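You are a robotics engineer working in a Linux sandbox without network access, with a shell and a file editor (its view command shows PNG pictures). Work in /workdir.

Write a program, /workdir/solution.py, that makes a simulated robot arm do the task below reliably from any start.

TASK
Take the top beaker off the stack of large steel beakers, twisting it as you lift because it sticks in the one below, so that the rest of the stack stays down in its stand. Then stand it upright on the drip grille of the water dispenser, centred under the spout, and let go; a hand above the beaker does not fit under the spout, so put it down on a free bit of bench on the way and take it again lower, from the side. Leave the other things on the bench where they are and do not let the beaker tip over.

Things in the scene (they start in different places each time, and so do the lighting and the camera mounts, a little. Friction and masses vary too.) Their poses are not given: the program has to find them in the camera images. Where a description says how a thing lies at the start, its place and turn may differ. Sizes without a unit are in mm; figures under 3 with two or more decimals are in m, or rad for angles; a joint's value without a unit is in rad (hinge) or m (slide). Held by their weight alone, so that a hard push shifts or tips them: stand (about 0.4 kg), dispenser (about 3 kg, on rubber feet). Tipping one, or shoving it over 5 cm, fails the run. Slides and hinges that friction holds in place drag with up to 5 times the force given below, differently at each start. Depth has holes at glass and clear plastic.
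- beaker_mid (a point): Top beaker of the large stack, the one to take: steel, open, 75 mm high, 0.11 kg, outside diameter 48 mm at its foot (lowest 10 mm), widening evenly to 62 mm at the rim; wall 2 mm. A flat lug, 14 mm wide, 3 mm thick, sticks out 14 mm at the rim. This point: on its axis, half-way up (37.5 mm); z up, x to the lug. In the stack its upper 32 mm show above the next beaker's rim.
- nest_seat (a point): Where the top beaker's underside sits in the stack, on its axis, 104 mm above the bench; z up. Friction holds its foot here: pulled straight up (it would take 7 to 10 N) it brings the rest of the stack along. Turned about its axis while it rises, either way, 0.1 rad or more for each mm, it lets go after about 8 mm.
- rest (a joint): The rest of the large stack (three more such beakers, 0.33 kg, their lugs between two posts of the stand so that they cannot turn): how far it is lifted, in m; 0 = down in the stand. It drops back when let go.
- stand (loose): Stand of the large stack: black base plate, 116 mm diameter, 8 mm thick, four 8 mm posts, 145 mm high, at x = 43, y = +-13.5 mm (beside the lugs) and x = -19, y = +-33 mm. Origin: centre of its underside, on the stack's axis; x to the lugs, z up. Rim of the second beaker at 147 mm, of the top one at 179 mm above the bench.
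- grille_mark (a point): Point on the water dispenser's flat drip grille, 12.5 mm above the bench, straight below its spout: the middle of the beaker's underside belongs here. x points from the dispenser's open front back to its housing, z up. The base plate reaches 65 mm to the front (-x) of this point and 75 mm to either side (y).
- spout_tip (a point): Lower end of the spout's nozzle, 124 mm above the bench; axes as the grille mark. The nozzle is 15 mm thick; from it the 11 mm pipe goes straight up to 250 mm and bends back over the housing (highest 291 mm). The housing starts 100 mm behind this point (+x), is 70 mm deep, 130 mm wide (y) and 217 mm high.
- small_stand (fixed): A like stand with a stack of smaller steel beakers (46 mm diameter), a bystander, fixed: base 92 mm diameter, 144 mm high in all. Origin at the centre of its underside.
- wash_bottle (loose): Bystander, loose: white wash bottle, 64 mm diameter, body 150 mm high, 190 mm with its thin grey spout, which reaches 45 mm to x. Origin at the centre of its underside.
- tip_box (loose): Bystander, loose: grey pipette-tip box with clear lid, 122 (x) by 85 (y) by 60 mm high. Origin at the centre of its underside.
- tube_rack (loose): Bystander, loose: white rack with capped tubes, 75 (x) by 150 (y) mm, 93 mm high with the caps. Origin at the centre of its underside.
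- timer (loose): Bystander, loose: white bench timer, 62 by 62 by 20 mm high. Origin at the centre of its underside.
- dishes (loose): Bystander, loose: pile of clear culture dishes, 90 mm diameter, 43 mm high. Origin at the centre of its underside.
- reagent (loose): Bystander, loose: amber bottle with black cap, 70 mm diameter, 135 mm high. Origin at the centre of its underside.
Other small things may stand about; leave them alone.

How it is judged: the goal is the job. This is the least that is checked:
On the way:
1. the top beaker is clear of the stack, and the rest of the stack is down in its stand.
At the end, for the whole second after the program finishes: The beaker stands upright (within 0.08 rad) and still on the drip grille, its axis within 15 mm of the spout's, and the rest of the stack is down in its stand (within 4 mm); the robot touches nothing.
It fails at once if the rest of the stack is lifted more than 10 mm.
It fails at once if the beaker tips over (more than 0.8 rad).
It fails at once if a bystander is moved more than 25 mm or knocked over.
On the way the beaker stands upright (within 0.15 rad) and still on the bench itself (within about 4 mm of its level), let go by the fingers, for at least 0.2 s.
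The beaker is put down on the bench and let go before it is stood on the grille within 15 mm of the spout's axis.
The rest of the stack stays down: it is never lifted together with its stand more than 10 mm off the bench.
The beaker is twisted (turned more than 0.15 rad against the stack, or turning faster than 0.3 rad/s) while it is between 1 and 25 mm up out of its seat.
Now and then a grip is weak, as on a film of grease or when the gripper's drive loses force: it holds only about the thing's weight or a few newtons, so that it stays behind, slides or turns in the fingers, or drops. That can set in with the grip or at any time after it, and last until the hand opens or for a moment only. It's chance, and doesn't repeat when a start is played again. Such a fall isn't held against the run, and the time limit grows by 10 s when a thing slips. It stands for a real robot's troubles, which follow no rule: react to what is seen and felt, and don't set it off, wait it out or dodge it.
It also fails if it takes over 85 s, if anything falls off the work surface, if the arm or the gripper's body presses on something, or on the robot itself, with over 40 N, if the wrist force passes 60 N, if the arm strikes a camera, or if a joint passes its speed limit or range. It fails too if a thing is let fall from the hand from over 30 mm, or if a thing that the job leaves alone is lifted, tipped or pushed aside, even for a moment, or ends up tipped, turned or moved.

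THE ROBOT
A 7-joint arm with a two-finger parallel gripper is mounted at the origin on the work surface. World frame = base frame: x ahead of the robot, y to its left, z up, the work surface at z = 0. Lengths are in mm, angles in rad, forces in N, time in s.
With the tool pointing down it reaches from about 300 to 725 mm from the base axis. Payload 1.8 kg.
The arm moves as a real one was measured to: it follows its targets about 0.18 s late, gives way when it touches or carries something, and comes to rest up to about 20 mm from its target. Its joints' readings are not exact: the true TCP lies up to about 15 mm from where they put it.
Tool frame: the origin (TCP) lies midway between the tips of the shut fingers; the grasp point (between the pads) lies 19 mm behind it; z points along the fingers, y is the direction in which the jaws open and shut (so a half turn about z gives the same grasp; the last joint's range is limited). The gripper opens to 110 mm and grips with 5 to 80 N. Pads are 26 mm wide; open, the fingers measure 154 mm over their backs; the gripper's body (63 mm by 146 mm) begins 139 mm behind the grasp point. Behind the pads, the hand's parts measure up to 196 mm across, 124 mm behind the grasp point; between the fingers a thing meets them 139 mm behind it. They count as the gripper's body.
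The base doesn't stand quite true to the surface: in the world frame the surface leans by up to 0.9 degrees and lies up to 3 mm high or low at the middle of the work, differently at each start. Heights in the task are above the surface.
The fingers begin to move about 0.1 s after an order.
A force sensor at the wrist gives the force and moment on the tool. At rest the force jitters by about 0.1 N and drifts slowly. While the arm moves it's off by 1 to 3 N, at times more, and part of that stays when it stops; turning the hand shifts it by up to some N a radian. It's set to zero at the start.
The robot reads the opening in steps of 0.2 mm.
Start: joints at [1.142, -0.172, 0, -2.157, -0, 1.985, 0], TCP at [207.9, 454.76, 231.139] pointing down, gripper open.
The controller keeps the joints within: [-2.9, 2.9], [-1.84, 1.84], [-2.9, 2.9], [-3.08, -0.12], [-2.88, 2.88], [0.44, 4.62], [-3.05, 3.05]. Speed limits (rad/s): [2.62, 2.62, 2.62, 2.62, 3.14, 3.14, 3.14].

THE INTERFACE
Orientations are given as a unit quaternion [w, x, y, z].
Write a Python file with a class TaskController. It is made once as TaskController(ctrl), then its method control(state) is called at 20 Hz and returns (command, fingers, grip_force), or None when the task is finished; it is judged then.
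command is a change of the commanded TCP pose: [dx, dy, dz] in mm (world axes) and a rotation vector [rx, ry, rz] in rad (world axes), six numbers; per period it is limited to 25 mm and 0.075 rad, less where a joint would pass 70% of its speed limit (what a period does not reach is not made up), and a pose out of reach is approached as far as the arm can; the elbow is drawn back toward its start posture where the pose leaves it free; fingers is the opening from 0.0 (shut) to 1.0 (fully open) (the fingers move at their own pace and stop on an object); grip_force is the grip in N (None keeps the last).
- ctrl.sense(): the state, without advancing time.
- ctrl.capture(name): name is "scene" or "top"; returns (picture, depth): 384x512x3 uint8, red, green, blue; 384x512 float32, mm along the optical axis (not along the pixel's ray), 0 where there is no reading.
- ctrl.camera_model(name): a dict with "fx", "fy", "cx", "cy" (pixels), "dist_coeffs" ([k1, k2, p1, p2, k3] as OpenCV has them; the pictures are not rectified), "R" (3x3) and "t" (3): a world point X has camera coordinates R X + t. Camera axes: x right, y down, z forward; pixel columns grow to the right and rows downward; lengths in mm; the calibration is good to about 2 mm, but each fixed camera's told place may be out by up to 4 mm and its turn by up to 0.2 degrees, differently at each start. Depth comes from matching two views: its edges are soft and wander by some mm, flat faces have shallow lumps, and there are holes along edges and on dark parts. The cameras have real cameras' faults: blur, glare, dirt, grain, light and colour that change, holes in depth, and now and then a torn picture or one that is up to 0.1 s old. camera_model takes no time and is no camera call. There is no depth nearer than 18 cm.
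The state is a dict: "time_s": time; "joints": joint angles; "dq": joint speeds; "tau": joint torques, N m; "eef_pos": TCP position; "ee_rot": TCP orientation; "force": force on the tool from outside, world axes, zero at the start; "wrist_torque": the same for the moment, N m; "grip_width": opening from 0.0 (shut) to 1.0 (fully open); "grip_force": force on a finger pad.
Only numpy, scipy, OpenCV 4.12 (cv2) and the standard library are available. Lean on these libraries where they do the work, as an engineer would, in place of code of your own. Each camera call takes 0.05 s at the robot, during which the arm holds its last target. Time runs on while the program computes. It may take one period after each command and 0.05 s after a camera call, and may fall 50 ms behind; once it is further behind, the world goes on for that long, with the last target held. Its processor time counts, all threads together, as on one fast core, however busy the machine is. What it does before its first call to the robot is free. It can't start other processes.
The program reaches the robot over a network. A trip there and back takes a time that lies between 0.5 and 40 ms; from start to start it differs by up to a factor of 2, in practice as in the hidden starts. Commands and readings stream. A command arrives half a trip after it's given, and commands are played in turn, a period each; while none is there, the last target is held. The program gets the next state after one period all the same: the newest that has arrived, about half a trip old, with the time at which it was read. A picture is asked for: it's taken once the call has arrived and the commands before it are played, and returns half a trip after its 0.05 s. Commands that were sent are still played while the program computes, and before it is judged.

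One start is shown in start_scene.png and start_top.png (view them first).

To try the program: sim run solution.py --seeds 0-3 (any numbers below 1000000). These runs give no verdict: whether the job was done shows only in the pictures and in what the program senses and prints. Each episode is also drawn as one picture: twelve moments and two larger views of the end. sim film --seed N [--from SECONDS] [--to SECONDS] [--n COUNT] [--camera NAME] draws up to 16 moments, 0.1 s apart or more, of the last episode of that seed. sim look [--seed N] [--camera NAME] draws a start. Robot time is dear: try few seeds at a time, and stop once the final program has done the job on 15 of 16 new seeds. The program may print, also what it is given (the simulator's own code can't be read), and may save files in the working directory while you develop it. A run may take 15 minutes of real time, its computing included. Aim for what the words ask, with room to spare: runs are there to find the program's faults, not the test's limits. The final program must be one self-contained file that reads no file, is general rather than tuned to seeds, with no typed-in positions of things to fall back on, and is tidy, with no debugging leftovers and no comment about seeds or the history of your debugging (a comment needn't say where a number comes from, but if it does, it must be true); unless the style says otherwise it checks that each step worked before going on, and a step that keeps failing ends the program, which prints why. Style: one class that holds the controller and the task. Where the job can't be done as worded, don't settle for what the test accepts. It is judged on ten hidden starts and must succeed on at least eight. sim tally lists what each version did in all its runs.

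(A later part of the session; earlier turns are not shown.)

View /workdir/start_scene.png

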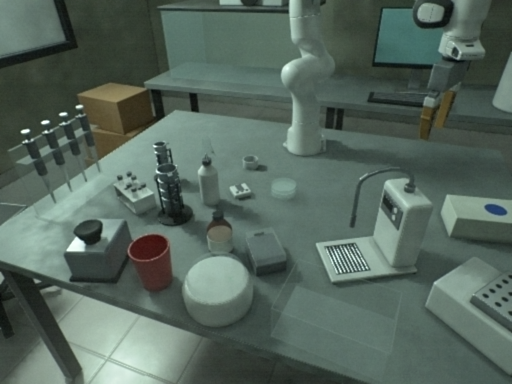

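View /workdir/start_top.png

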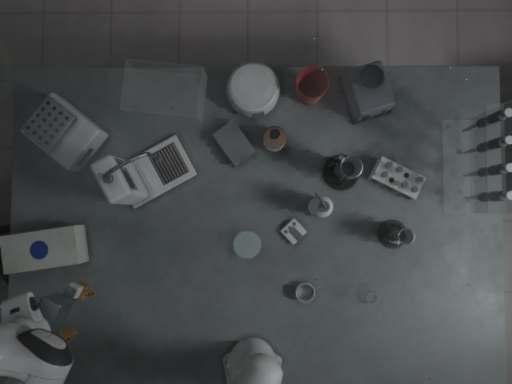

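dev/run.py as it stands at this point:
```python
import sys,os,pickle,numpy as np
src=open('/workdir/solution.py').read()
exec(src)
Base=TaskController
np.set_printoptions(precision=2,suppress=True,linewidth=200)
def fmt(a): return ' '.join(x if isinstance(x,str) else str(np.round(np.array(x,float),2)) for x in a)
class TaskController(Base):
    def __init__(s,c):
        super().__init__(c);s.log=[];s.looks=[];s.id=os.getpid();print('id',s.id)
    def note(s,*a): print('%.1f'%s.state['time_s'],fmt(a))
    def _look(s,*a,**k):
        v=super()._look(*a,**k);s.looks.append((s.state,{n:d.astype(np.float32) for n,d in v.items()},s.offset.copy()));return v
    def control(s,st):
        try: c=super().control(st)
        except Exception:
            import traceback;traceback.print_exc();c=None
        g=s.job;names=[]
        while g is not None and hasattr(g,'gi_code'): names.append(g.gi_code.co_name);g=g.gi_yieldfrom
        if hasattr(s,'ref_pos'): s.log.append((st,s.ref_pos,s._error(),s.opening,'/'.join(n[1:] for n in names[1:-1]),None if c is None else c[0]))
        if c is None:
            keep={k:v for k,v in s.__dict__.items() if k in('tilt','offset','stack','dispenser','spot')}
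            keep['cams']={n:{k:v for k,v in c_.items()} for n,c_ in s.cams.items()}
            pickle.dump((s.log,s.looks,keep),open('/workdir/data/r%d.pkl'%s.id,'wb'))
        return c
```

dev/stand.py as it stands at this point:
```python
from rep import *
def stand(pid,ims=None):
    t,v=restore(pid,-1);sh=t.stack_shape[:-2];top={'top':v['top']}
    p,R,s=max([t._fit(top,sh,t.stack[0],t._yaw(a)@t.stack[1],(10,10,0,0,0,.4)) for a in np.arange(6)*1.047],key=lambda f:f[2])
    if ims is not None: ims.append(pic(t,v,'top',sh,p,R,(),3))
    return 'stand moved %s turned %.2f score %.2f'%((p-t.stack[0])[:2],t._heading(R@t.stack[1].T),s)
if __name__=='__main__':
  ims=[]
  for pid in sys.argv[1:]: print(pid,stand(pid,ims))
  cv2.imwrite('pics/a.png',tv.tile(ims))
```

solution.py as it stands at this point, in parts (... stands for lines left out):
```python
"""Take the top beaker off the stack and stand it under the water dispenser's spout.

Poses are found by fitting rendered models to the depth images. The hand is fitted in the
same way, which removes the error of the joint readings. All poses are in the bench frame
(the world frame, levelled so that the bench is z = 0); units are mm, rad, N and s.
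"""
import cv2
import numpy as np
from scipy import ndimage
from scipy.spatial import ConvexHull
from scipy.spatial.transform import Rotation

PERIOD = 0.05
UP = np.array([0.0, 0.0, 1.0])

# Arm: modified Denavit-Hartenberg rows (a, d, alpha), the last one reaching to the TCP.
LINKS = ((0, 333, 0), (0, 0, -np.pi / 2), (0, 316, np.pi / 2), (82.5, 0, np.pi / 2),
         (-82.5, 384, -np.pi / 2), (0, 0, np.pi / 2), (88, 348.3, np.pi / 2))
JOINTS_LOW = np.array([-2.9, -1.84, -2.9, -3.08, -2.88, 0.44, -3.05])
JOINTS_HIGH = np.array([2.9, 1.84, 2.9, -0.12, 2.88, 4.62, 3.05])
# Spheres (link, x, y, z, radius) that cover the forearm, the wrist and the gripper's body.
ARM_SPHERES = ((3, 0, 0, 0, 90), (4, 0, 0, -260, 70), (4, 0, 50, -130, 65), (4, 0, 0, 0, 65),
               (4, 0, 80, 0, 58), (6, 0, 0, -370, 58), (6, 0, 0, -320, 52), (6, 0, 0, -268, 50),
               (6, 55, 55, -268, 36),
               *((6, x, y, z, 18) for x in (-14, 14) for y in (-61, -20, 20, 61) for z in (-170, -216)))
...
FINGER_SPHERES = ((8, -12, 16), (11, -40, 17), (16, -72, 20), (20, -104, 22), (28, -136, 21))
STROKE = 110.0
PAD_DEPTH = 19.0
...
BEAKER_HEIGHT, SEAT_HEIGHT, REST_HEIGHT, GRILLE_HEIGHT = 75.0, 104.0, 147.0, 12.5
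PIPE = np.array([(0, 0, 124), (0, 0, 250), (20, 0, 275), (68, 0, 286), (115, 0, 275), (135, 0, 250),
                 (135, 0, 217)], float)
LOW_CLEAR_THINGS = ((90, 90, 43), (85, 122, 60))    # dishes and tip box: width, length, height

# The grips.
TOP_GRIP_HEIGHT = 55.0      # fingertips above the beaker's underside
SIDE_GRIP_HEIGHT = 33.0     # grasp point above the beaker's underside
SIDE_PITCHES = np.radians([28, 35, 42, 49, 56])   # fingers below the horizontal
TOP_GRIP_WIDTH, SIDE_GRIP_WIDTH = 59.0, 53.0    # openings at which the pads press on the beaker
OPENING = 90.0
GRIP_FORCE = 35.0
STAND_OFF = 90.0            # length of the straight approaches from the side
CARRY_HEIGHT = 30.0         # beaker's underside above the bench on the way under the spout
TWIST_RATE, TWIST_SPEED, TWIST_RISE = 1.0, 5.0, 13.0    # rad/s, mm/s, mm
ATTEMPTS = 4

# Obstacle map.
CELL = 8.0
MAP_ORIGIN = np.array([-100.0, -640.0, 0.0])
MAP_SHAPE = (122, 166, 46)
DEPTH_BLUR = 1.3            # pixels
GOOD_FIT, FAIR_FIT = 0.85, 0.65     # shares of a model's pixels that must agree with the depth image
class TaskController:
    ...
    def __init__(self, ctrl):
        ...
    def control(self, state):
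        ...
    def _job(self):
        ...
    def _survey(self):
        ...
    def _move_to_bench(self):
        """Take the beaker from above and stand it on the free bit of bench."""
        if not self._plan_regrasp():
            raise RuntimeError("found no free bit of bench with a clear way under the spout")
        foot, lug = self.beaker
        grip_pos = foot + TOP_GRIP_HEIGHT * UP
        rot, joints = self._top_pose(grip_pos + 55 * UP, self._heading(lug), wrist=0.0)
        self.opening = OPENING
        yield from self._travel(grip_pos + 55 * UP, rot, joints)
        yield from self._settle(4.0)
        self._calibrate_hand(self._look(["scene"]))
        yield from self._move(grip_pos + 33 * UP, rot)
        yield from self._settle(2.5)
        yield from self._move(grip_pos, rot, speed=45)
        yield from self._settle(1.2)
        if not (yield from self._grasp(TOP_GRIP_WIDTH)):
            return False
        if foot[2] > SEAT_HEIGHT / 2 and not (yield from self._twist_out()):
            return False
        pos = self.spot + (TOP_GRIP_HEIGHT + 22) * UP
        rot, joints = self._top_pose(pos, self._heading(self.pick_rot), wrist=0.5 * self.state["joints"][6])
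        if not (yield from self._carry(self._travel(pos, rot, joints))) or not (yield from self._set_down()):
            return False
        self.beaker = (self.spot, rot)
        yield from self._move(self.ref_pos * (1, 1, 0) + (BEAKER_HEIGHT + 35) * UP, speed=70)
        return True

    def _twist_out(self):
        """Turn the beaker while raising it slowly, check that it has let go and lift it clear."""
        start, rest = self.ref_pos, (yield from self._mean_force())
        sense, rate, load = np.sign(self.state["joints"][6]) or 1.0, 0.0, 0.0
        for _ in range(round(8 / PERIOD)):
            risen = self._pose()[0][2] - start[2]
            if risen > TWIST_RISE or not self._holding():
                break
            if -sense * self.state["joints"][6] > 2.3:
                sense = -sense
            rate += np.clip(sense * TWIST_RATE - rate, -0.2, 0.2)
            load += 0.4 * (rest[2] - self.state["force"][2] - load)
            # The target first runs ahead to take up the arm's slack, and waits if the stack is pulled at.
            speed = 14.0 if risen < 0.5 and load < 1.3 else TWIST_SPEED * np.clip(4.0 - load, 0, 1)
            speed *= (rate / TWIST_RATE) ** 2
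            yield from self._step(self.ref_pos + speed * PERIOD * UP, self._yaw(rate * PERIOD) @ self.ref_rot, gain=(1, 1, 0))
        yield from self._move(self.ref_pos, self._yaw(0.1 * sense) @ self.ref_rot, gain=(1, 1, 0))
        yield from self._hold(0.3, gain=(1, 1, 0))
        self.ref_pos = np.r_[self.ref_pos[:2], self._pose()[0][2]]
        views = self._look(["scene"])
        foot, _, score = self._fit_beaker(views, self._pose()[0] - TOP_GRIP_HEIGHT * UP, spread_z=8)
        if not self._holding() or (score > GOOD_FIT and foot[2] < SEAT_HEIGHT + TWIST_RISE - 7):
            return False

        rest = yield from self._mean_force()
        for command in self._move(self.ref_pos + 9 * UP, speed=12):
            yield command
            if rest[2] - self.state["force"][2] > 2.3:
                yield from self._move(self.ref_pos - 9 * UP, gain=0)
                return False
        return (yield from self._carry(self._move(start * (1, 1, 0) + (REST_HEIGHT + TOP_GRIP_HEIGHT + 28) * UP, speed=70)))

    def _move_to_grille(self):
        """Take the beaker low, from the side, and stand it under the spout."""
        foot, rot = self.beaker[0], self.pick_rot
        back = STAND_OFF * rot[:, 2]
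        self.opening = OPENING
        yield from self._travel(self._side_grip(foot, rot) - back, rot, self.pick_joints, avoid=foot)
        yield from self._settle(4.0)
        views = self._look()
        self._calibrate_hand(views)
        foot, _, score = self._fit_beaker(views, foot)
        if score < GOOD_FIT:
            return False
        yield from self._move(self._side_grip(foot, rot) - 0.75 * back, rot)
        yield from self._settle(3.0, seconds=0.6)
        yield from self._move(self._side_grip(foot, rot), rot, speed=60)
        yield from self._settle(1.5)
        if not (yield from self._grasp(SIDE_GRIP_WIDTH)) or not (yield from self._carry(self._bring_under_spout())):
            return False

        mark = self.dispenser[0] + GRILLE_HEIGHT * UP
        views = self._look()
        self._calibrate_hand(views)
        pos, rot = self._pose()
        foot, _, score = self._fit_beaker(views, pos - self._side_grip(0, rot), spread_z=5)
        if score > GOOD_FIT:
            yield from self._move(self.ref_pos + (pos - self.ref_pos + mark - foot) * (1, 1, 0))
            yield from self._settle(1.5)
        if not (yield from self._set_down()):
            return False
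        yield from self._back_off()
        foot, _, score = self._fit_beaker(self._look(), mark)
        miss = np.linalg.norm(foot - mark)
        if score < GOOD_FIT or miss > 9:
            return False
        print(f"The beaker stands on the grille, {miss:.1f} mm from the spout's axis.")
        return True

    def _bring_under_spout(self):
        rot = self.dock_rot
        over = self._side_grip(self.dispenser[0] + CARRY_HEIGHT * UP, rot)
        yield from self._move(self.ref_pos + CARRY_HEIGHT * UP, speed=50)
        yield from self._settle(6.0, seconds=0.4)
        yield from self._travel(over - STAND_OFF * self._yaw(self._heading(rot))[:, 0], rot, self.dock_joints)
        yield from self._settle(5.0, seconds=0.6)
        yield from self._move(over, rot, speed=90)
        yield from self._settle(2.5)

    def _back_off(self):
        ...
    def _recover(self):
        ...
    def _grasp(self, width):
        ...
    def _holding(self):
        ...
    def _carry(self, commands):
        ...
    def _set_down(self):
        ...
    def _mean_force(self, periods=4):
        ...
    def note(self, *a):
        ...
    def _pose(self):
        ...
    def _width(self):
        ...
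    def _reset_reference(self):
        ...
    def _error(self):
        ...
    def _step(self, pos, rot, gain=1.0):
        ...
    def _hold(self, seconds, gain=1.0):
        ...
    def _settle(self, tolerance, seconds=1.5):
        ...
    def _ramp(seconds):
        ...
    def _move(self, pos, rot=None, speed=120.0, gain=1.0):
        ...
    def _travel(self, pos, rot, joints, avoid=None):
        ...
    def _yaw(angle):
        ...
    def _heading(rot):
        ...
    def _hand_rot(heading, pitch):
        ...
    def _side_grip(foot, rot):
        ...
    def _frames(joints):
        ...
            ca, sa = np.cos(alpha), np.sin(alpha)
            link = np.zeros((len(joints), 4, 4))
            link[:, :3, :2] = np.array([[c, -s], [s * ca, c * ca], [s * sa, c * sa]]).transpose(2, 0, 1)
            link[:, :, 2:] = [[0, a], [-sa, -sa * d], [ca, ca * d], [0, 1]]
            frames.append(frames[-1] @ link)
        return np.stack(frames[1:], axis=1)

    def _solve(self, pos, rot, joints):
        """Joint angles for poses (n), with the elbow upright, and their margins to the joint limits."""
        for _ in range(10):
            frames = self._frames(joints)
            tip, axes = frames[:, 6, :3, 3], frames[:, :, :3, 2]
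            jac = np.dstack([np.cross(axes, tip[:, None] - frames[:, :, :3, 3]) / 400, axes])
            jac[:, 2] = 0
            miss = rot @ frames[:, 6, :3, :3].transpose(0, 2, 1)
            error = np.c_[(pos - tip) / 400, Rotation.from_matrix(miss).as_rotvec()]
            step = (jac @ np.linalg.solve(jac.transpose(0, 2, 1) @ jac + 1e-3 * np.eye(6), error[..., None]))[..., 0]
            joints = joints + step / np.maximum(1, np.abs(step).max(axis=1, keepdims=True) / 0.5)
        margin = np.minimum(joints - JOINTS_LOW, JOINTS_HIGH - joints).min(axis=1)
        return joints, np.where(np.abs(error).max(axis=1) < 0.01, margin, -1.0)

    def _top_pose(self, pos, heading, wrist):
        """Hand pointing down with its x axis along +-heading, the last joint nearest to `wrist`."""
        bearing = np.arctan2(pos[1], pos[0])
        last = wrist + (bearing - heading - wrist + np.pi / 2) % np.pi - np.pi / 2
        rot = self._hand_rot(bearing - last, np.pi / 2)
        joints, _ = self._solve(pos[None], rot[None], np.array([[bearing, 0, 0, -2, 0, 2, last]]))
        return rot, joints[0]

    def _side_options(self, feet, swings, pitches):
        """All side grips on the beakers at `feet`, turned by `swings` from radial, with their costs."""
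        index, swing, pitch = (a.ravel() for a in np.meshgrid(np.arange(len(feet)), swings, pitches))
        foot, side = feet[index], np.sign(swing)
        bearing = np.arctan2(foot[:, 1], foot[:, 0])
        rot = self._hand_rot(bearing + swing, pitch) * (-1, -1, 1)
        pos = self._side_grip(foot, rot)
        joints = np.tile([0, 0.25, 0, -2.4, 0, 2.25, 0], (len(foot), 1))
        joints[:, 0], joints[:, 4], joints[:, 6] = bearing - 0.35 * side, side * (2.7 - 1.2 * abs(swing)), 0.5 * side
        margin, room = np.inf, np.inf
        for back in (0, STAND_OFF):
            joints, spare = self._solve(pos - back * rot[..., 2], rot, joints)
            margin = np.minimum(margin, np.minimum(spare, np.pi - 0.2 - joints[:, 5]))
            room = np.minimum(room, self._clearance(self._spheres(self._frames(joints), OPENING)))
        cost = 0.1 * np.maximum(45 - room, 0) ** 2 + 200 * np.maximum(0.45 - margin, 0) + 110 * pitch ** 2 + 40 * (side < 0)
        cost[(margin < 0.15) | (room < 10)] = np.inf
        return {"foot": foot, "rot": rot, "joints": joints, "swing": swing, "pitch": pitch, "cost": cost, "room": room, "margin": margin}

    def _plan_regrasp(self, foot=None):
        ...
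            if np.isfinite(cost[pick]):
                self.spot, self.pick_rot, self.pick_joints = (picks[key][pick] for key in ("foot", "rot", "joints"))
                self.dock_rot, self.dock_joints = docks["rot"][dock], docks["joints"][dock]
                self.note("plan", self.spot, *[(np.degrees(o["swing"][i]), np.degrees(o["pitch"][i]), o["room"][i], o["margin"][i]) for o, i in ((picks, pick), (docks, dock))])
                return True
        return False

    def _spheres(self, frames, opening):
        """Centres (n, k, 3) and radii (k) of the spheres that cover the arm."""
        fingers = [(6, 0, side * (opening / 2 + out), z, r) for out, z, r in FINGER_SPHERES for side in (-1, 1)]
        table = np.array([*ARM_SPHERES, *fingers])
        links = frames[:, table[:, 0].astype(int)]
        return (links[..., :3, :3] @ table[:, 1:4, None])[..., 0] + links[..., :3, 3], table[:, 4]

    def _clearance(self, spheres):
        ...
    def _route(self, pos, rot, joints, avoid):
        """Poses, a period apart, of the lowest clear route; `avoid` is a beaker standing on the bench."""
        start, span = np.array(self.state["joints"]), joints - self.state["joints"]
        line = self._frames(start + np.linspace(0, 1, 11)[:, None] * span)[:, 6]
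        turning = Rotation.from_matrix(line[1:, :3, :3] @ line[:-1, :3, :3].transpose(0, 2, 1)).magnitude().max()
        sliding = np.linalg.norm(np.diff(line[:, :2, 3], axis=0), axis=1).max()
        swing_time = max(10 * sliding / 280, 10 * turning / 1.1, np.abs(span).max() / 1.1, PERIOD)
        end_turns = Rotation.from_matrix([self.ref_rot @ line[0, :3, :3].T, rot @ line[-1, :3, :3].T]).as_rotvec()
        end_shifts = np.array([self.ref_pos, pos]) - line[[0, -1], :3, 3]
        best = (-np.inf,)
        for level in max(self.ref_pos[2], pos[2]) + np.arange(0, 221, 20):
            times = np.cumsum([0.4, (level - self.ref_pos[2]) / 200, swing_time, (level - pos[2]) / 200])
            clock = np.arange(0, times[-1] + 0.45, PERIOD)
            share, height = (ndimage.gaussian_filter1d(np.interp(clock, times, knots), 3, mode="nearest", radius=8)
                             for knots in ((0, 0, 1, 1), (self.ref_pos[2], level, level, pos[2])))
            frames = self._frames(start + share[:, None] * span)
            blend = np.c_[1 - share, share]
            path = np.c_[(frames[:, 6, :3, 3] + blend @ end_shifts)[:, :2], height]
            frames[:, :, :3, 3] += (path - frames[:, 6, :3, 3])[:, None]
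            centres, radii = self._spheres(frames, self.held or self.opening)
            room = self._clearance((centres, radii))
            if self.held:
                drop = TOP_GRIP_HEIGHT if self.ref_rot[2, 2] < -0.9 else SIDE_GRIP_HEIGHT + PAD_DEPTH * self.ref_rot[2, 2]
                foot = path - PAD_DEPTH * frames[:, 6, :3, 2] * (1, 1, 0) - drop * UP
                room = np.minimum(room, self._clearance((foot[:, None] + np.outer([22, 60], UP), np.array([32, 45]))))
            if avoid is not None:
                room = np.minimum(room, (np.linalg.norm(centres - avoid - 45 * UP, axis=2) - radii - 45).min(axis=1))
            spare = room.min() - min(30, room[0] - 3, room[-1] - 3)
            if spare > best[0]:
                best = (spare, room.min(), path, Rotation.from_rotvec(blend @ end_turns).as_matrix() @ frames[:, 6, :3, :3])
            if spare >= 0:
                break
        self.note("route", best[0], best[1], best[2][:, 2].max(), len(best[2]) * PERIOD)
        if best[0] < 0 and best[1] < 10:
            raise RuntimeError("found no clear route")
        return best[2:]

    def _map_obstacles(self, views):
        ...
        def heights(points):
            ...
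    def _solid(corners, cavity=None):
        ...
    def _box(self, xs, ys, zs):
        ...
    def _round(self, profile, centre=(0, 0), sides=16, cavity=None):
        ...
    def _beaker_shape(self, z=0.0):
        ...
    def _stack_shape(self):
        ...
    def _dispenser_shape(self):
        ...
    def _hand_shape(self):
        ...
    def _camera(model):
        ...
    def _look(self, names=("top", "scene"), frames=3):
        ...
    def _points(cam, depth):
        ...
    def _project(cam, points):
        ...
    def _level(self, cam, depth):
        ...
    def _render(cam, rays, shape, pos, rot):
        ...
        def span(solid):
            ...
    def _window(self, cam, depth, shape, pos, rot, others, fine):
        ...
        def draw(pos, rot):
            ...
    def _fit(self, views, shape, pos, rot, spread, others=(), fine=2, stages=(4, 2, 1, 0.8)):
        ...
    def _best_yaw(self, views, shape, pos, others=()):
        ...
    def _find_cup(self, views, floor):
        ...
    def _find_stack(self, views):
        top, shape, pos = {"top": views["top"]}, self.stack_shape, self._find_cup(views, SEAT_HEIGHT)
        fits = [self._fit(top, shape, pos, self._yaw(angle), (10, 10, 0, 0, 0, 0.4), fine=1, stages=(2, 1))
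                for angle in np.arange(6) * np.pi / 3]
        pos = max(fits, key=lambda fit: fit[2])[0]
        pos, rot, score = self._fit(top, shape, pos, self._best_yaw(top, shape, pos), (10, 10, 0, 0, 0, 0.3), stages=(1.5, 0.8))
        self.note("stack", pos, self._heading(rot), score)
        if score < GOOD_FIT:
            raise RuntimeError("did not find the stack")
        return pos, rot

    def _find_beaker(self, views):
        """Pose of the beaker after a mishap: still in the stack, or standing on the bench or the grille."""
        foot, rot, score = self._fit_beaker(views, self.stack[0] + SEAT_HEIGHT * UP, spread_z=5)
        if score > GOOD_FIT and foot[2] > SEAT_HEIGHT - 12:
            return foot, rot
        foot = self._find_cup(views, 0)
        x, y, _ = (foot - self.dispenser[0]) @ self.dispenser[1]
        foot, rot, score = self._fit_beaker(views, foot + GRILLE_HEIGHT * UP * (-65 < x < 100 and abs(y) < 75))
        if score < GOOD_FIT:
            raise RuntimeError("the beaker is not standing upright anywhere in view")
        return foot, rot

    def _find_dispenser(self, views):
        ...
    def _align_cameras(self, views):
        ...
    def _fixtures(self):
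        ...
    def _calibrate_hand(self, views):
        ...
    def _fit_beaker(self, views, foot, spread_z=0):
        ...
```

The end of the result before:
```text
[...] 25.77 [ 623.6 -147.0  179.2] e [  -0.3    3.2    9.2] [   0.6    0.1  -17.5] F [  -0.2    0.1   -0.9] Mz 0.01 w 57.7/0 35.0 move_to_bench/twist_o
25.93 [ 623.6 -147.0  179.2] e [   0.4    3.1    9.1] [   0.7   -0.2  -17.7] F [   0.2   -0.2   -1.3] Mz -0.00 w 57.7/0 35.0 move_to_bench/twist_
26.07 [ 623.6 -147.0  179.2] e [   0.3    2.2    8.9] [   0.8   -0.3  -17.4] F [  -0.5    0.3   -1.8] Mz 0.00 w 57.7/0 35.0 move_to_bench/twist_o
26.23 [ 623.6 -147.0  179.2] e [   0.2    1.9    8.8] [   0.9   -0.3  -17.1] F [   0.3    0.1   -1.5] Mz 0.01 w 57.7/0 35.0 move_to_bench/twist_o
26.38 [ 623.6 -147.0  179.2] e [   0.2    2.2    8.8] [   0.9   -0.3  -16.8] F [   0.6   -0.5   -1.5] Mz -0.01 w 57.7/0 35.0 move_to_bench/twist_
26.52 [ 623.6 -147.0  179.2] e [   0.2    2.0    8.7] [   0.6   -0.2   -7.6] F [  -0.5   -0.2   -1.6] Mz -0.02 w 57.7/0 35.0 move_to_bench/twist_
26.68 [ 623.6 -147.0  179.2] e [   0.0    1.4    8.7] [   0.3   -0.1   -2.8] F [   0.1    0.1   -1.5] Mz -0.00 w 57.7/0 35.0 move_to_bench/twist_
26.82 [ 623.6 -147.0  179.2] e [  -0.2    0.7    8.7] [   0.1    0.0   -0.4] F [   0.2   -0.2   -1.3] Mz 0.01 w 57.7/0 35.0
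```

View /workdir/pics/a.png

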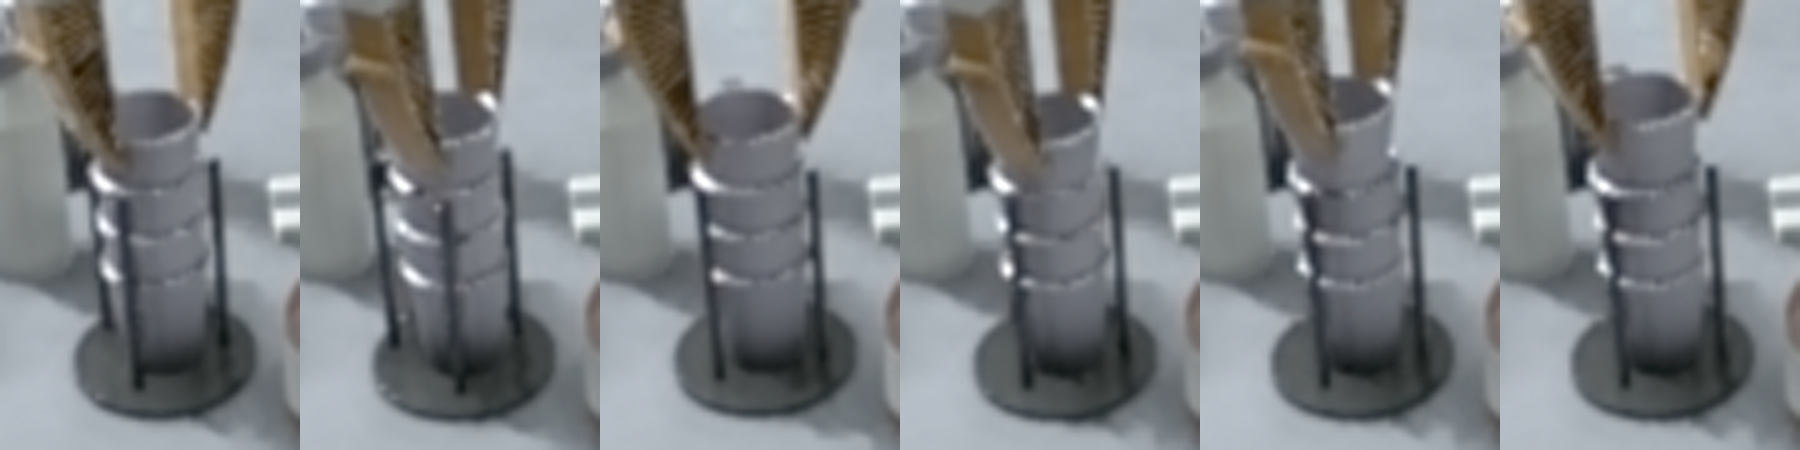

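```bash
cd /workdir; python3 - <<'E'
s=open('solution.py').read()
a=s.index("    def _twist_out(self):");b=s.index("    def _move_to_grille(")
s=s[:a]+'''    def _twist_out(self):
        """Twist the beaker loose and out of its seat, and lift it clear of the stack.

        The stand turns on the bench about as easily as the beaker does in its seat. So the first twist
        is made while pressing down, and the lift twists to and fro, which leaves the stand much as it was.
        """
        start, rest = self.ref_pos, (yield from self._mean_force())
        load = lambda: rest[2] - self.state["force"][2]
        while load() > -3.5 and self.ref_pos[2] > start[2] - 20:
            yield from self._step(self.ref_pos - 1.2 * UP, self.ref_rot, NO_Z)
        yield from self._move(self.ref_pos, self._yaw(TWIST_SWING * np.sign(self.state["joints"][6] or 1)) @ self.ref_rot, gain=NO_Z)
        yield from self._hold(0.15, NO_Z)
        yield from self._move(start + 3 * UP, speed=50, gain=NO_Z)

        middle, pull, waited = self.ref_rot, 0.0, 0.0
        for time in np.arange(PERIOD, 8, PERIOD):
            risen = self._pose()[0][2] - start[2]
            if risen > TWIST_RISE or not self._holding():
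                break
            pull += 0.4 * (load() - pull)
            speed = 12.0 if risen < 0.7 and pull < 2.5 else TWIST_SPEED     # first take up the arm's slack
            if risen > 7 and pull > 2.7 and waited < 2:                     # the rest may be coming along
                speed, waited = 0.0, waited + PERIOD
            turn = self._yaw(TWIST_SWING * np.sin(TWIST_RATE / TWIST_SWING * time))
            yield from self._step(self.ref_pos + speed * PERIOD * UP, turn @ middle, NO_Z)
        yield from self._hold(0.3, NO_Z)
        self.ref_pos = np.r_[self.ref_pos[:2], self._pose()[0][2]]

        # A beaker that has let go gets no heavier when it is lifted further.
        rest = yield from self._mean_force()
        for command in self._move(self.ref_pos + 9 * UP, speed=12):
            yield command
            if load() > 2.0:
                yield from self._move(self.ref_pos - 9 * UP, gain=0)
                return False
        clear = start * (1, 1, 0) + (REST_HEIGHT + TOP_GRIP_HEIGHT + 33) * UP
        return (yield from self._carry(self._move(clear, speed=70)))

'''+s[b:]
s=s.replace("TWIST_RATE, TWIST_SPEED, TWIST_RISE = 1.0, 5.0, 13.0    # rad/s, mm/s, mm","TWIST_SWING, TWIST_RATE = 0.4, 1.3      # amplitude and peak rate of the twisting\nTWIST_SPEED, TWIST_RISE = 4.0, 12.0     # rate and height of the lift meanwhile")
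s=s.replace("UP = np.array([0.0, 0.0, 1.0])\n","UP = np.array([0.0, 0.0, 1.0])\nNO_Z = np.array([1.0, 1.0, 0.0])\n").replace("gain=(1, 1, 0)","gain=NO_Z").replace("* (1, 1, 0)","* NO_Z")

s=s.replace("STAND_OFF = 90.0            # length of the straight approaches from the side","STAND_OFF = 90.0            # length of the open fingers' approach from the side\nENTRY = 65.0                # length of the beaker's level approach to the spout")
s=s.replace("self._travel(over - STAND_OFF * self._yaw(self._heading(rot))[:, 0], rot, self.dock_joints)","self._travel(over - ENTRY * self._yaw(self._heading(rot))[:, 0], rot, self.dock_joints)")
a=s.index("    def _side_options(");b=s.index("    def _spheres(")
s=s[:a]+'''    def _side_options(self, feet, swings, pitch, entry):
        """Side grips on beakers at `feet`, turned by `swings` from radial: feet, turns, joints and costs.

        Each is checked with the open fingers at the beaker and drawn back, and carrying it `entry` back.
        """
        index, swing = (a.ravel() for a in np.meshgrid(np.arange(len(feet)), swings))
        foot, side = feet[index], np.sign(swing)
        bearing = np.arctan2(foot[:, 1], foot[:, 0])
        rot = self._hand_rot(bearing + swing, pitch) * (-1, -1, 1)
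        pos, along = self._side_grip(foot, rot), rot[..., 2]
        carrying = (pos - entry * along * NO_Z / np.cos(pitch)) + (CARRY_HEIGHT - foot[:, 2:]) * UP
        joints = np.tile([0, 0.25, 0, -2.4, 0, 2.25, 0], (len(foot), 1))
        joints[:, 0], joints[:, 4], joints[:, 6] = bearing - 0.35 * side, side * (2.7 - 1.2 * abs(swing)), 0.5 * side
        margin, room = np.inf, np.inf
        for target, opening, rounds in ((pos, OPENING, 8), (pos - STAND_OFF * along, OPENING, 4), (carrying, SIDE_GRIP_WIDTH, 4)):
            joints, spare = self._solve(target, rot, joints, rounds)
            margin = np.minimum(margin, np.minimum(spare, np.pi - 0.2 - joints[:, 5]))     # the wrist is singular at pi
            room = np.minimum(room, self._clearance(self._spheres(self._frames(joints), opening)))
        room = np.minimum(room, 10 + self._clearance(self._beaker_spheres(carrying - self._side_grip(0, rot))))
        cost = 0.1 * np.maximum(45 - room, 0) ** 2 + 200 * np.maximum(0.45 - margin, 0)
        self.dbg = swing, room, margin
        return foot, rot, joints, np.where((margin > 0.15) & (room > 12), cost, np.inf)

    def _plan_regrasp(self, foot=None):
        """Choose the hand's directions at the beaker and at the spout; False if there is no way.

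        The beaker stands at `foot`, or else a free bit of bench is chosen for it as well.
        The flatter the hand and the shorter the way, the better.
        """
        mark = self.dispenser[0] + GRILLE_HEIGHT * UP
        spots = self._free_spots(mark) if foot is None else foot[None]
        best = np.inf
        for pitch, side in itertools.product(SIDE_PITCHES, (1, -1)):
            base = 150 * pitch ** 2 + 40 * (side < 0)
            if base > best or not len(spots):
                continue
            _, dock_rots, dock_joints, cost = self._side_options(mark[None], side * SWINGS, pitch, ENTRY)
            dock = cost.argmin()
            info = [np.degrees(pitch), np.degrees(self.dbg[0][dock]), self.dbg[1][dock], self.dbg[2][dock]]
            base += cost[dock]
            if base >= best:
                continue
            feet, rots, joints, cost = self._side_options(spots, side * SWINGS[2::2], pitch, 0.0)
            cost += base + 0.1 * np.linalg.norm(feet - mark, axis=1) + 8 * abs(joints - dock_joints[dock]).max(axis=1)
            # The hand that puts the beaker down from above needs room too.
            cost += np.maximum(125 - self._clearance((feet[:, None] + np.outer([190, 250], UP), 0)), 0)
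            pick = cost.argmin()
            if cost[pick] < best:
                best, self.spot, self.pick_rot, self.pick_joints = cost[pick], feet[pick], rots[pick], joints[pick]
                self.dock_rot, self.dock_joints = dock_rots[dock], dock_joints[dock]
                chosen = (self.spot, info, [np.degrees(self.dbg[0][pick]), self.dbg[1][pick], self.dbg[2][pick]])
        if best < np.inf: self.note("plan", *chosen)
        return best < np.inf

    def _free_spots(self, mark):
        """Free places within easy reach, near `mark`."""
        spots = np.argwhere(self.free[::3, ::3] > 72) * 3 * CELL + MAP_ORIGIN[:2]
        spots = np.c_[spots, np.zeros(len(spots))]
        reach, way = np.linalg.norm(spots, axis=1), np.linalg.norm(spots - mark, axis=1)
        return spots[np.argsort(way)][((reach > 310) & (reach < 660) & (way < 450))[np.argsort(way)]][:60]

    @staticmethod
    def _beaker_spheres(feet):
        return feet[:, None] + np.outer([24, 58], UP), np.array([32, 42])

'''+s[b:]
s=s.replace("self._clearance((foot[:, None] + np.outer([22, 60], UP), np.array([32, 45])))","self._clearance(self._beaker_spheres(foot))")
s=s.replace("def _solve(self, pos, rot, joints):","def _solve(self, pos, rot, joints, rounds=10):").replace("        for _ in range(10):\n            frames = self._frames(joints)","        for _ in range(rounds):\n            frames = self._frames(joints)")
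s=s.replace("import cv2\n","import itertools\n\nimport cv2\n",1).replace("TOP_GRIP_WIDTH, SIDE","SWINGS = np.radians(np.arange(10, 101, 7.5))    # fingers turned from pointing away from the base\nTOP_GRIP_WIDTH, SIDE",1)

s=s.replace('''        foot, rot, score = self._fit_beaker(views, self.stack[0] + SEAT_HEIGHT * UP, spread_z=5)
        if score > GOOD_FIT and foot[2] > SEAT_HEIGHT - 12:
            return foot, rot
''','''        full, rest = (self._fit(views, shape, *self.stack, (8, 8, 0, 0, 0, 0.3)) for shape in (self.stack_shape, self.stack_shape[:-2]))
        self.stack = max(full, rest, key=lambda fit: fit[2])[:2]
        self.note("full/rest", full[2], rest[2])
        if full[2] > rest[2]:
            foot, rot, score = self._fit_beaker(views, self.stack[0] + SEAT_HEIGHT * UP, spread_z=5)
            if score > FAIR_FIT:
                return foot, rot
''')
s=s.replace('''        if score < GOOD_FIT:
            raise RuntimeError("did not find the stack")''','''        if score < FAIR_FIT:
            raise RuntimeError("did not find the stack")''')
open('solution.py','w').write(s)
E
export OMP_NUM_THREADS=1 OPENBLAS_NUM_THREADS=1; time python3 dev/off.py 0 48 | grep -v -E 'hand|stack' | paste - - | sed 's/  */ /g'
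```

```text
 plan [332. 296. 0.] [28. 40. 35.5 0.5] [55. 47.6 0.4]	0 [530.8 -29.1 0. ] [492.2 317.4 0. ] 97
 plan [260. 176. 0.] [28. 40. 30.4 0.4] [85. 50.8 0.5]	1 [552.4 -96.2 0. ] [504. 196.8 0. ] 135
 plan [380. 296. 0.] [28. 32.5 44.6 0.5] [55. 49.7 0.5]	2 [ 553.1 -271. 0. ] [530.4 324.2 0. ] 101
 plan [356. 368. 0.] [28. 32.5 34.8 0.6] [55. 51.5 0.6]	3 [ 621.5 -146.2 0. ] [587.4 263.4 0. ] 102
 plan [380. 176. 0.] [56. 70. 13.2 0.6] [100. 49. 0.7]	4 [682.4 -91.7 0. ] [536.6 202.7 0. ] 100
 plan [404. 296. 0.] [28. 32.5 37.4 0.6] [55. 59.1 0.6]	5 [ 545.4 -391.5 0. ] [547.8 369. 0. ] 109
 plan [284. 344. 0.] [28. 32.5 30.2 0.4] [55. 43.2 0.4]	6 [ 386.4 -433.9 0. ] [544. 192.9 0. ] 107
 plan [236. 344. 0.] [28. 47.5 36.1 0.5] [70. 49.7 0.6]	7 [ 673.5 -121. 0. ] [461.5 306. 0. ] 107
 plan [428. 200. 0.] [28. 32.5 26.2 0.6] [55. 43.6 0.5]	8 [ 443.1 -383.5 0. ] [571.9 302.6 0. ] 130
 plan [404. 200. 0.] [28. 55. 36.6 0.8] [70. 47.5 0.7]	9 [ 470. -332.1 0. ] [532.7 293.4 0. ] 128
 plan [452. 248. 0.] [49. 70. 23.6 0.7] [55. 42.1 0.5]	10 [525.2 1.4 0. ] [607.8 289. 0. ] 103
 plan [236. 272. 0.] [28. 70. 39. 0.8] [85. 52.1 0.6]	11 [ 338.3 -307.2 0. ] [407.2 312. 0. ] 99
 plan [332. 176. 0.] [35. 47.5 41.9 0.5] [85. 49.4 0.6]	12 [647.5 -92.7 0. ] [489.7 208.9 0. ] 104
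 plan [308. 224. 0.] [28. 47.5 34.3 0.6] [70. 42.6 0.5]	13 [ 615.5 -108.4 0. ] [494.8 283.9 0. ] 109
 plan [428. 272. 0.] [28. 40. 32.8 0.7] [55. 46. 0.6]	14 [ 315.9 -329.2 0. ] [610.8 366.9 0. ] 131
 plan [380. 224. 0.] [35. 25. 23.1 0.4] [70. 47.7 0.6]	15 [ 380.5 -328.6 0. ] [556.4 241.1 0. ] 99
 plan [452. 200. 0.] [28. 40. 34.4 0.7] [55. 48.5 0.6]	16 [ 571.7 -239.3 0. ] [618.1 239.8 0. ] 111
 plan [452. 176. 0.] [35. 32.5 20. 0.5] [55. 48.1 0.5]	17 [ 393.7 -308.8 0. ] [624.5 222. 0. ] 113
 plan [452. 176. 0.] [35. 32.5 28.8 0.5] [55. 46. 0.5]	18 [ 344.6 -390.9 0. ] [604.6 220.5 0. ] 101
 plan [308. 272. 0.] [28. 47.5 39.5 0.6] [70. 47. 0.6]	19 [ 342.5 -419.3 0. ] [457.5 326.8 0. ] 100
 plan [284. 224. 0.] [28. 47.5 29.4 0.6] [85. 46.4 0.6]	20 [ 375.3 -299.9 0. ] [520.6 206. 0. ] 118
 plan [284. 128. 0.] [28. 70. 27.1 0.7] [85. 49.3 0.5]	21 [ 500.1 -366. 0. ] [450.7 136.4 0. ] 101
 plan [404. 296. 0.] [28. 47.5 35.4 0.7] [55. 43.4 0.6]	22 [ 443.5 -370.3 0. ] [611.3 336.5 0. ] 123
 plan [308. 224. 0.] [28. 55. 39.9 0.7] [70. 48.9 0.5]	23 [ 646.6 -285.1 0. ] [518.3 222.8 0. ] 102
 plan [308. 224. 0.] [28. 55. 39.8 0.7] [70. 48.9 0.5]	24 [ 639.7 -221.1 0. ] [455.9 298.6 0. ] 118
 plan [308. 224. 0.] [28. 47.5 41.5 0.5] [70. 74.1 0.5]	25 [ 568.7 -209.1 0. ] [440.2 313.2 0. ] 113
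 plan [332. 248. 0.] [28. 32.5 26.7 0.5] [70. 46. 0.6]	26 [ 507.2 -334.5 0. ] [597.1 235.6 0. ] 126
 plan [548. 176. 0.] [28. 55. 36.3 0.8] [55. 39.8 0.7]	27 [ 563.5 -253.3 0. ] [580.9 346. 0. ] 110
 plan [356. 344. 0.] [28. 25. 34.6 0.5] [55. 44.9 0.6]	28 [505.2 -65.4 0. ] [585.5 276.4 0. ] 99
 plan [308. 224. 0.] [28. 40. 35.6 0.5] [70. 41.7 0.5]	29 [ 572.4 -318. 0. ] [534.3 236.6 0. ] 108
 plan [404. 224. 0.] [28. 25. 27.7 0.5] [55. 44. 0.5]	30 [ 531.4 -275.8 0. ] [587.7 279.4 0. ] 121
 plan [308. 248. 0.] [28. 17.5 17.1 0.2] [70. 42. 0.5]	31 [606.4 -68. 0. ] [499.7 284.6 0. ] 116
 plan [380. 248. 0.] [28. 32.5 34.8 0.4] [55. 43.7 0.5]	32 [ 472.7 -264.8 0. ] [520.7 311.3 0. ] 108
 plan [308. 248. 0.] [28. 47.5 36. 0.6] [70. 42.6 0.5]	33 [ 556.6 -304.4 0. ] [464.5 307.1 0. ] 108
 plan [260. 176. 0.] [28. 62.5 42.7 0.7] [85. 42.4 0.5]	34 [ 321.2 -347. 0. ] [441.8 228.7 0. ] 124
 plan [452. 224. 0.] [28. 55. 34.5 0.8] [55. 41.6 0.6]	35 [ 313.8 -309.4 0. ] [571.4 342.6 0. ] 135
 plan [356. 176. 0.] [28. 47.5 41. 0.6] [70. 47.2 0.5]	36 [ 623.2 -144.3 0. ] [517.7 236. 0. ] 113
 plan [260. 176. 0.] [28. 55. 35.4 0.7] [85. 42.7 0.5]	37 [ 574.1 -284.9 0. ] [491.9 229.6 0. ] 125
 plan [260. 176. 0.] [28. 55. 34.6 0.6] [85. 42. 0.5]	38 [ 363.5 -413.7 0. ] [496.5 165.8 0. ] 123
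 plan [332. 248. 0.] [28. 40. 38.2 0.5] [70. 46. 0.6]	39 [ 393.4 -232.2 0. ] [507.9 295.9 0. ] 109
 plan [308. 224. 0.] [28. 47.5 38.3 0.5] [70. 44.9 0.5]	40 [ 325. -361.4 0. ] [469.1 241.9 0. ] 100
 plan [404. 272. 0.] [28. 40. 31.8 0.7] [55. 47.1 0.5]	41 [ 370.3 -241.3 0. ] [575.5 357.9 0. ] 130
 plan [284. 128. 0.] [35. 55. 32.6 0.6] [100. 39. 0.6]	42 [ 592.7 -155.7 0. ] [515.2 127.7 0. ] 125
 plan [308. 248. 0.] [28. 32.5 27. 0.5] [70. 60. 0.5]	43 [ 616.7 -304.2 0. ] [565.4 251.1 0. ] 131
 plan [260. 200. 0.] [28. 47.5 26.6 0.6] [85. 48. 0.6]	44 [ 700.2 -169.9 0. ] [523.8 223.6 0. ] 136
 plan [428. 248. 0.] [28. 47.5 35.4 0.8] [55. 54.3 0.6]	45 [ 510.9 -322.4 0. ] [544.9 367.7 0. ] 130
 plan [308. 56. 0.] [28. 62.5 37. 0.8] [100. 43. 0.7]	46 [ 651.2 -211.5 0. ] [511.3 124.1 0. ] 123
 plan [404. 272. 0.] [28. 32.5 42.2 0.6] [55. 60.6 0.5]	47 [ 623.3 -262.6 0. ] [561. 316.4 0. ] 102

real	1m50.619s
user	1m24.665s
sys	0m24.968s
```

```bash
cd /workdir; cat > dev/go.sh <<'E'
export OMP_NUM_THREADS=1 OPENBLAS_NUM_THREADS=1
sim run dev/run.py --seeds $1 > /tmp/o; cat /tmp/o >> dev/all.log; grep -v drawn /tmp/o | grep -v -E "printed|${2:-zzzz}" | sed 's/(forces.*limit)//; s/  */ /g'
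python3 dev/stand.py $(awk '/ id /{print $2}' /tmp/o)
E
bash dev/go.sh 4,10,17,31
```

```text
seed 4: ran (53.72 s, 0.73 s of it while the program computed)
 peaks : {'wrist_N': 5.73, 'joint_speed': 0.4}
 id 19013
 0.8 stack [681.94 -92.8 0. ] -2.04 0.99
 0.8 hand [-8.9 -2.03 -2.71] 0.93
 0.8 plan [380. 176. 0.] [56. 70. 13.59 0.59] [100. 48.99 0.68]
 0.8 route 17.37 47.37 341.04 5.25
 8.2 hand [ 4.59 11.62 -2.47] 0.96
 14.4 touch 61.22 0.98 0.44
 14.8 grip 57.74 35.6
 22.8 route 3.0 25.6 235.0 3.35
 28.9 down [381.77 176.68 52.74]
 30.7 route 2.38 28.89 110.0 3.85
 36.5 hand [ 0.62 -4.24 6.7 ] 0.9
 36.5 beaker [376.92 170.98 0. ] [-3.08 -5.02 0. ] 0.0 0.93
 41.3 touch 56.74 -0.18 6.54
 41.7 grip 52.01 34.51
 43.0 route 3.0 13.35 47.25 1.45
 46.9 hand [ 0.72 -0.38 -2.15] 0.9
 46.9 beaker [535.96 202.1 27.76] [-1.78 -0.11 0.86] 1.31 0.93
 49.0 down [537.07 214.89 28.78]
 52.4 beaker [532.78 202.06 12.5 ] [-3.46 -1.05 0. ] -2.09 0.99
 The beaker stands on the grille, 3.6 mm from the spout's axis.
seed 10: ran (53.29 s, 0.95 s of it while the program computed)
 peaks : {'wrist_N': 5.16, 'joint_speed': 0.4}
 id 19014
 0.8 stack [524.85 1.82 0. ] 2.59 0.98
 0.8 hand [-5.39 -0.66 -3.49] 0.93
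 0.8 plan [452. 248. 0.] [49. 70. 23.58 0.73] [55. 43.97 0.49]
 0.8 route 33.95 63.95 219.44 3.05
 6.1 hand [3.72 6.69 1.41] 0.92
 12.6 touch 59.23 -0.23 5.28
 13.0 grip 57.74 34.94
 20.6 route 3.0 25.6 235.0 3.45
 26.6 down [452.86 248.54 54.46]
 28.4 route 3.0 30.32 130.0 4.15
 34.5 hand [ 1.91 -1.79 0.55] 0.95
 34.5 beaker [448.83 250.62 0. ] [-3.17 2.62 0. ] -1.83 0.95
 39.6 touch 54.75 0.26 8.21
 40.0 grip 53.51 34.53
 41.3 route 3.0 13.61 48.66 1.55
 45.3 hand [1.86 1.07 1.42] 0.85
 45.3 beaker [608.04 288.56 32.35] [-2.17 -1.01 2.07] -2.88 0.95
 48.6 down [605.23 302.26 31.01]
 51.9 beaker [605. 290.19 12.5 ] [-2.38 1.14 0. ] -1.57 0.96
 The beaker stands on the grille, 2.6 mm from the spout's axis.
seed 17: ran (55.73 s, 0.83 s of it while the program computed)
 peaks : {'wrist_N': 4.72, 'joint_speed': 0.4}
 id 19016
 0.7 stack [ 392.22 -308.02 0. ] 0.73 0.99
 0.7 hand [-12.28 2.24 -1.25] 0.92
 0.7 plan [452. 176. 0.] [35. 32.5 20.28 0.46] [55. 48.12 0.48]
 0.7 route 23.54 53.54 219.97 4.15
 7.1 hand [9.48 7.03 1.11] 0.95
 13.1 touch 68.19 0.76 0.33
 15.8 touch 60.97 -1.0 0.53
 16.2 grip 57.74 35.05
 23.3 route 3.0 25.6 235.0 3.6
 29.4 down [454.64 176.71 53.46]
 31.3 route 3.0 31.2 130.0 4.15
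 37.3 hand [0.81 0.13 1.92] 0.97
 37.3 beaker [443.94 170.2 0. ] [-8.06 -5.8 0. ] 1.31 0.96
 42.5 touch 54.75 -0.25 2.05
 42.9 grip 52.51 34.69
 44.1 route 3.0 24.68 52.1 1.5
 47.9 hand [-4.31 -0.46 -1.95] 0.95
 47.9 beaker [621.1 221.52 26.52] [0.38 0.53 0.72] -1.05 0.96
 51.0 down [635.1 235.93 34.28]
 54.4 beaker [625.74 224.23 12.5 ] [1.26 1.53 0. ] 1.05 0.98
 The beaker stands on the grille, 2.0 mm from the spout's axis.
seed 31: ran (58.58 s, 1.01 s of it while the program computed)
 peaks : {'wrist_N': 5.07, 'joint_speed': 0.39}
 id 19018
 0.8 stack [605.29 -67.54 0. ] -1.84 0.99
 0.8 hand [-1.85 -0.79 -0.43] 0.94
 0.8 plan [308. 248. 0.] [28. 17.5 17.79 0.2 ] [70. 42.05 0.51]
 0.8 route 7.03 37.03 329.26 4.7
 7.9 hand [ 6.1 7.74 -0.9 ] 0.95
 12.7 touch 67.19 0.74 0.23
 15.1 touch 63.71 -1.07 0.5
 15.5 grip 57.74 35.0
 22.9 route 3.0 25.6 235.0 3.5
 29.0 down [309.7 249.02 53.22]
 30.8 route 3.0 30.57 130.0 4.25
 37.0 hand [ 3.45 -1.02 4.5 ] 0.94
 37.0 beaker [307.12 239.94 0. ] [-0.88 -8.06 0. ] -1.31 0.97
 42.1 touch 53.76 0.11 4.16
 42.5 grip 52.01 34.7
 43.8 route -8.79 21.21 54.08 2.15
 49.4 hand [-2.97 -4.95 -3.42] 0.93
 49.4 beaker [498.51 278.45 26.56] [ 0.96 -1.51 1.93] -2.36 0.97
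 53.8 down [510.77 300.92 36.26]
 57.2 beaker [499.92 287.42 12.5 ] [1.05 2.39 0. ] -2.36 0.97
 The beaker stands on the grille, 2.6 mm from the spout's axis.
4 run
19013 stand moved [-0.4 -2.1] turned 0.07 score 0.97
19014 stand moved [2.6 4.3] turned 0.83 score 0.80
19016 stand moved [-0.8  0.2] turned -0.22 score 0.97
19018 stand moved [-0.3 -0.3] turned 0.13 score 0.99
```

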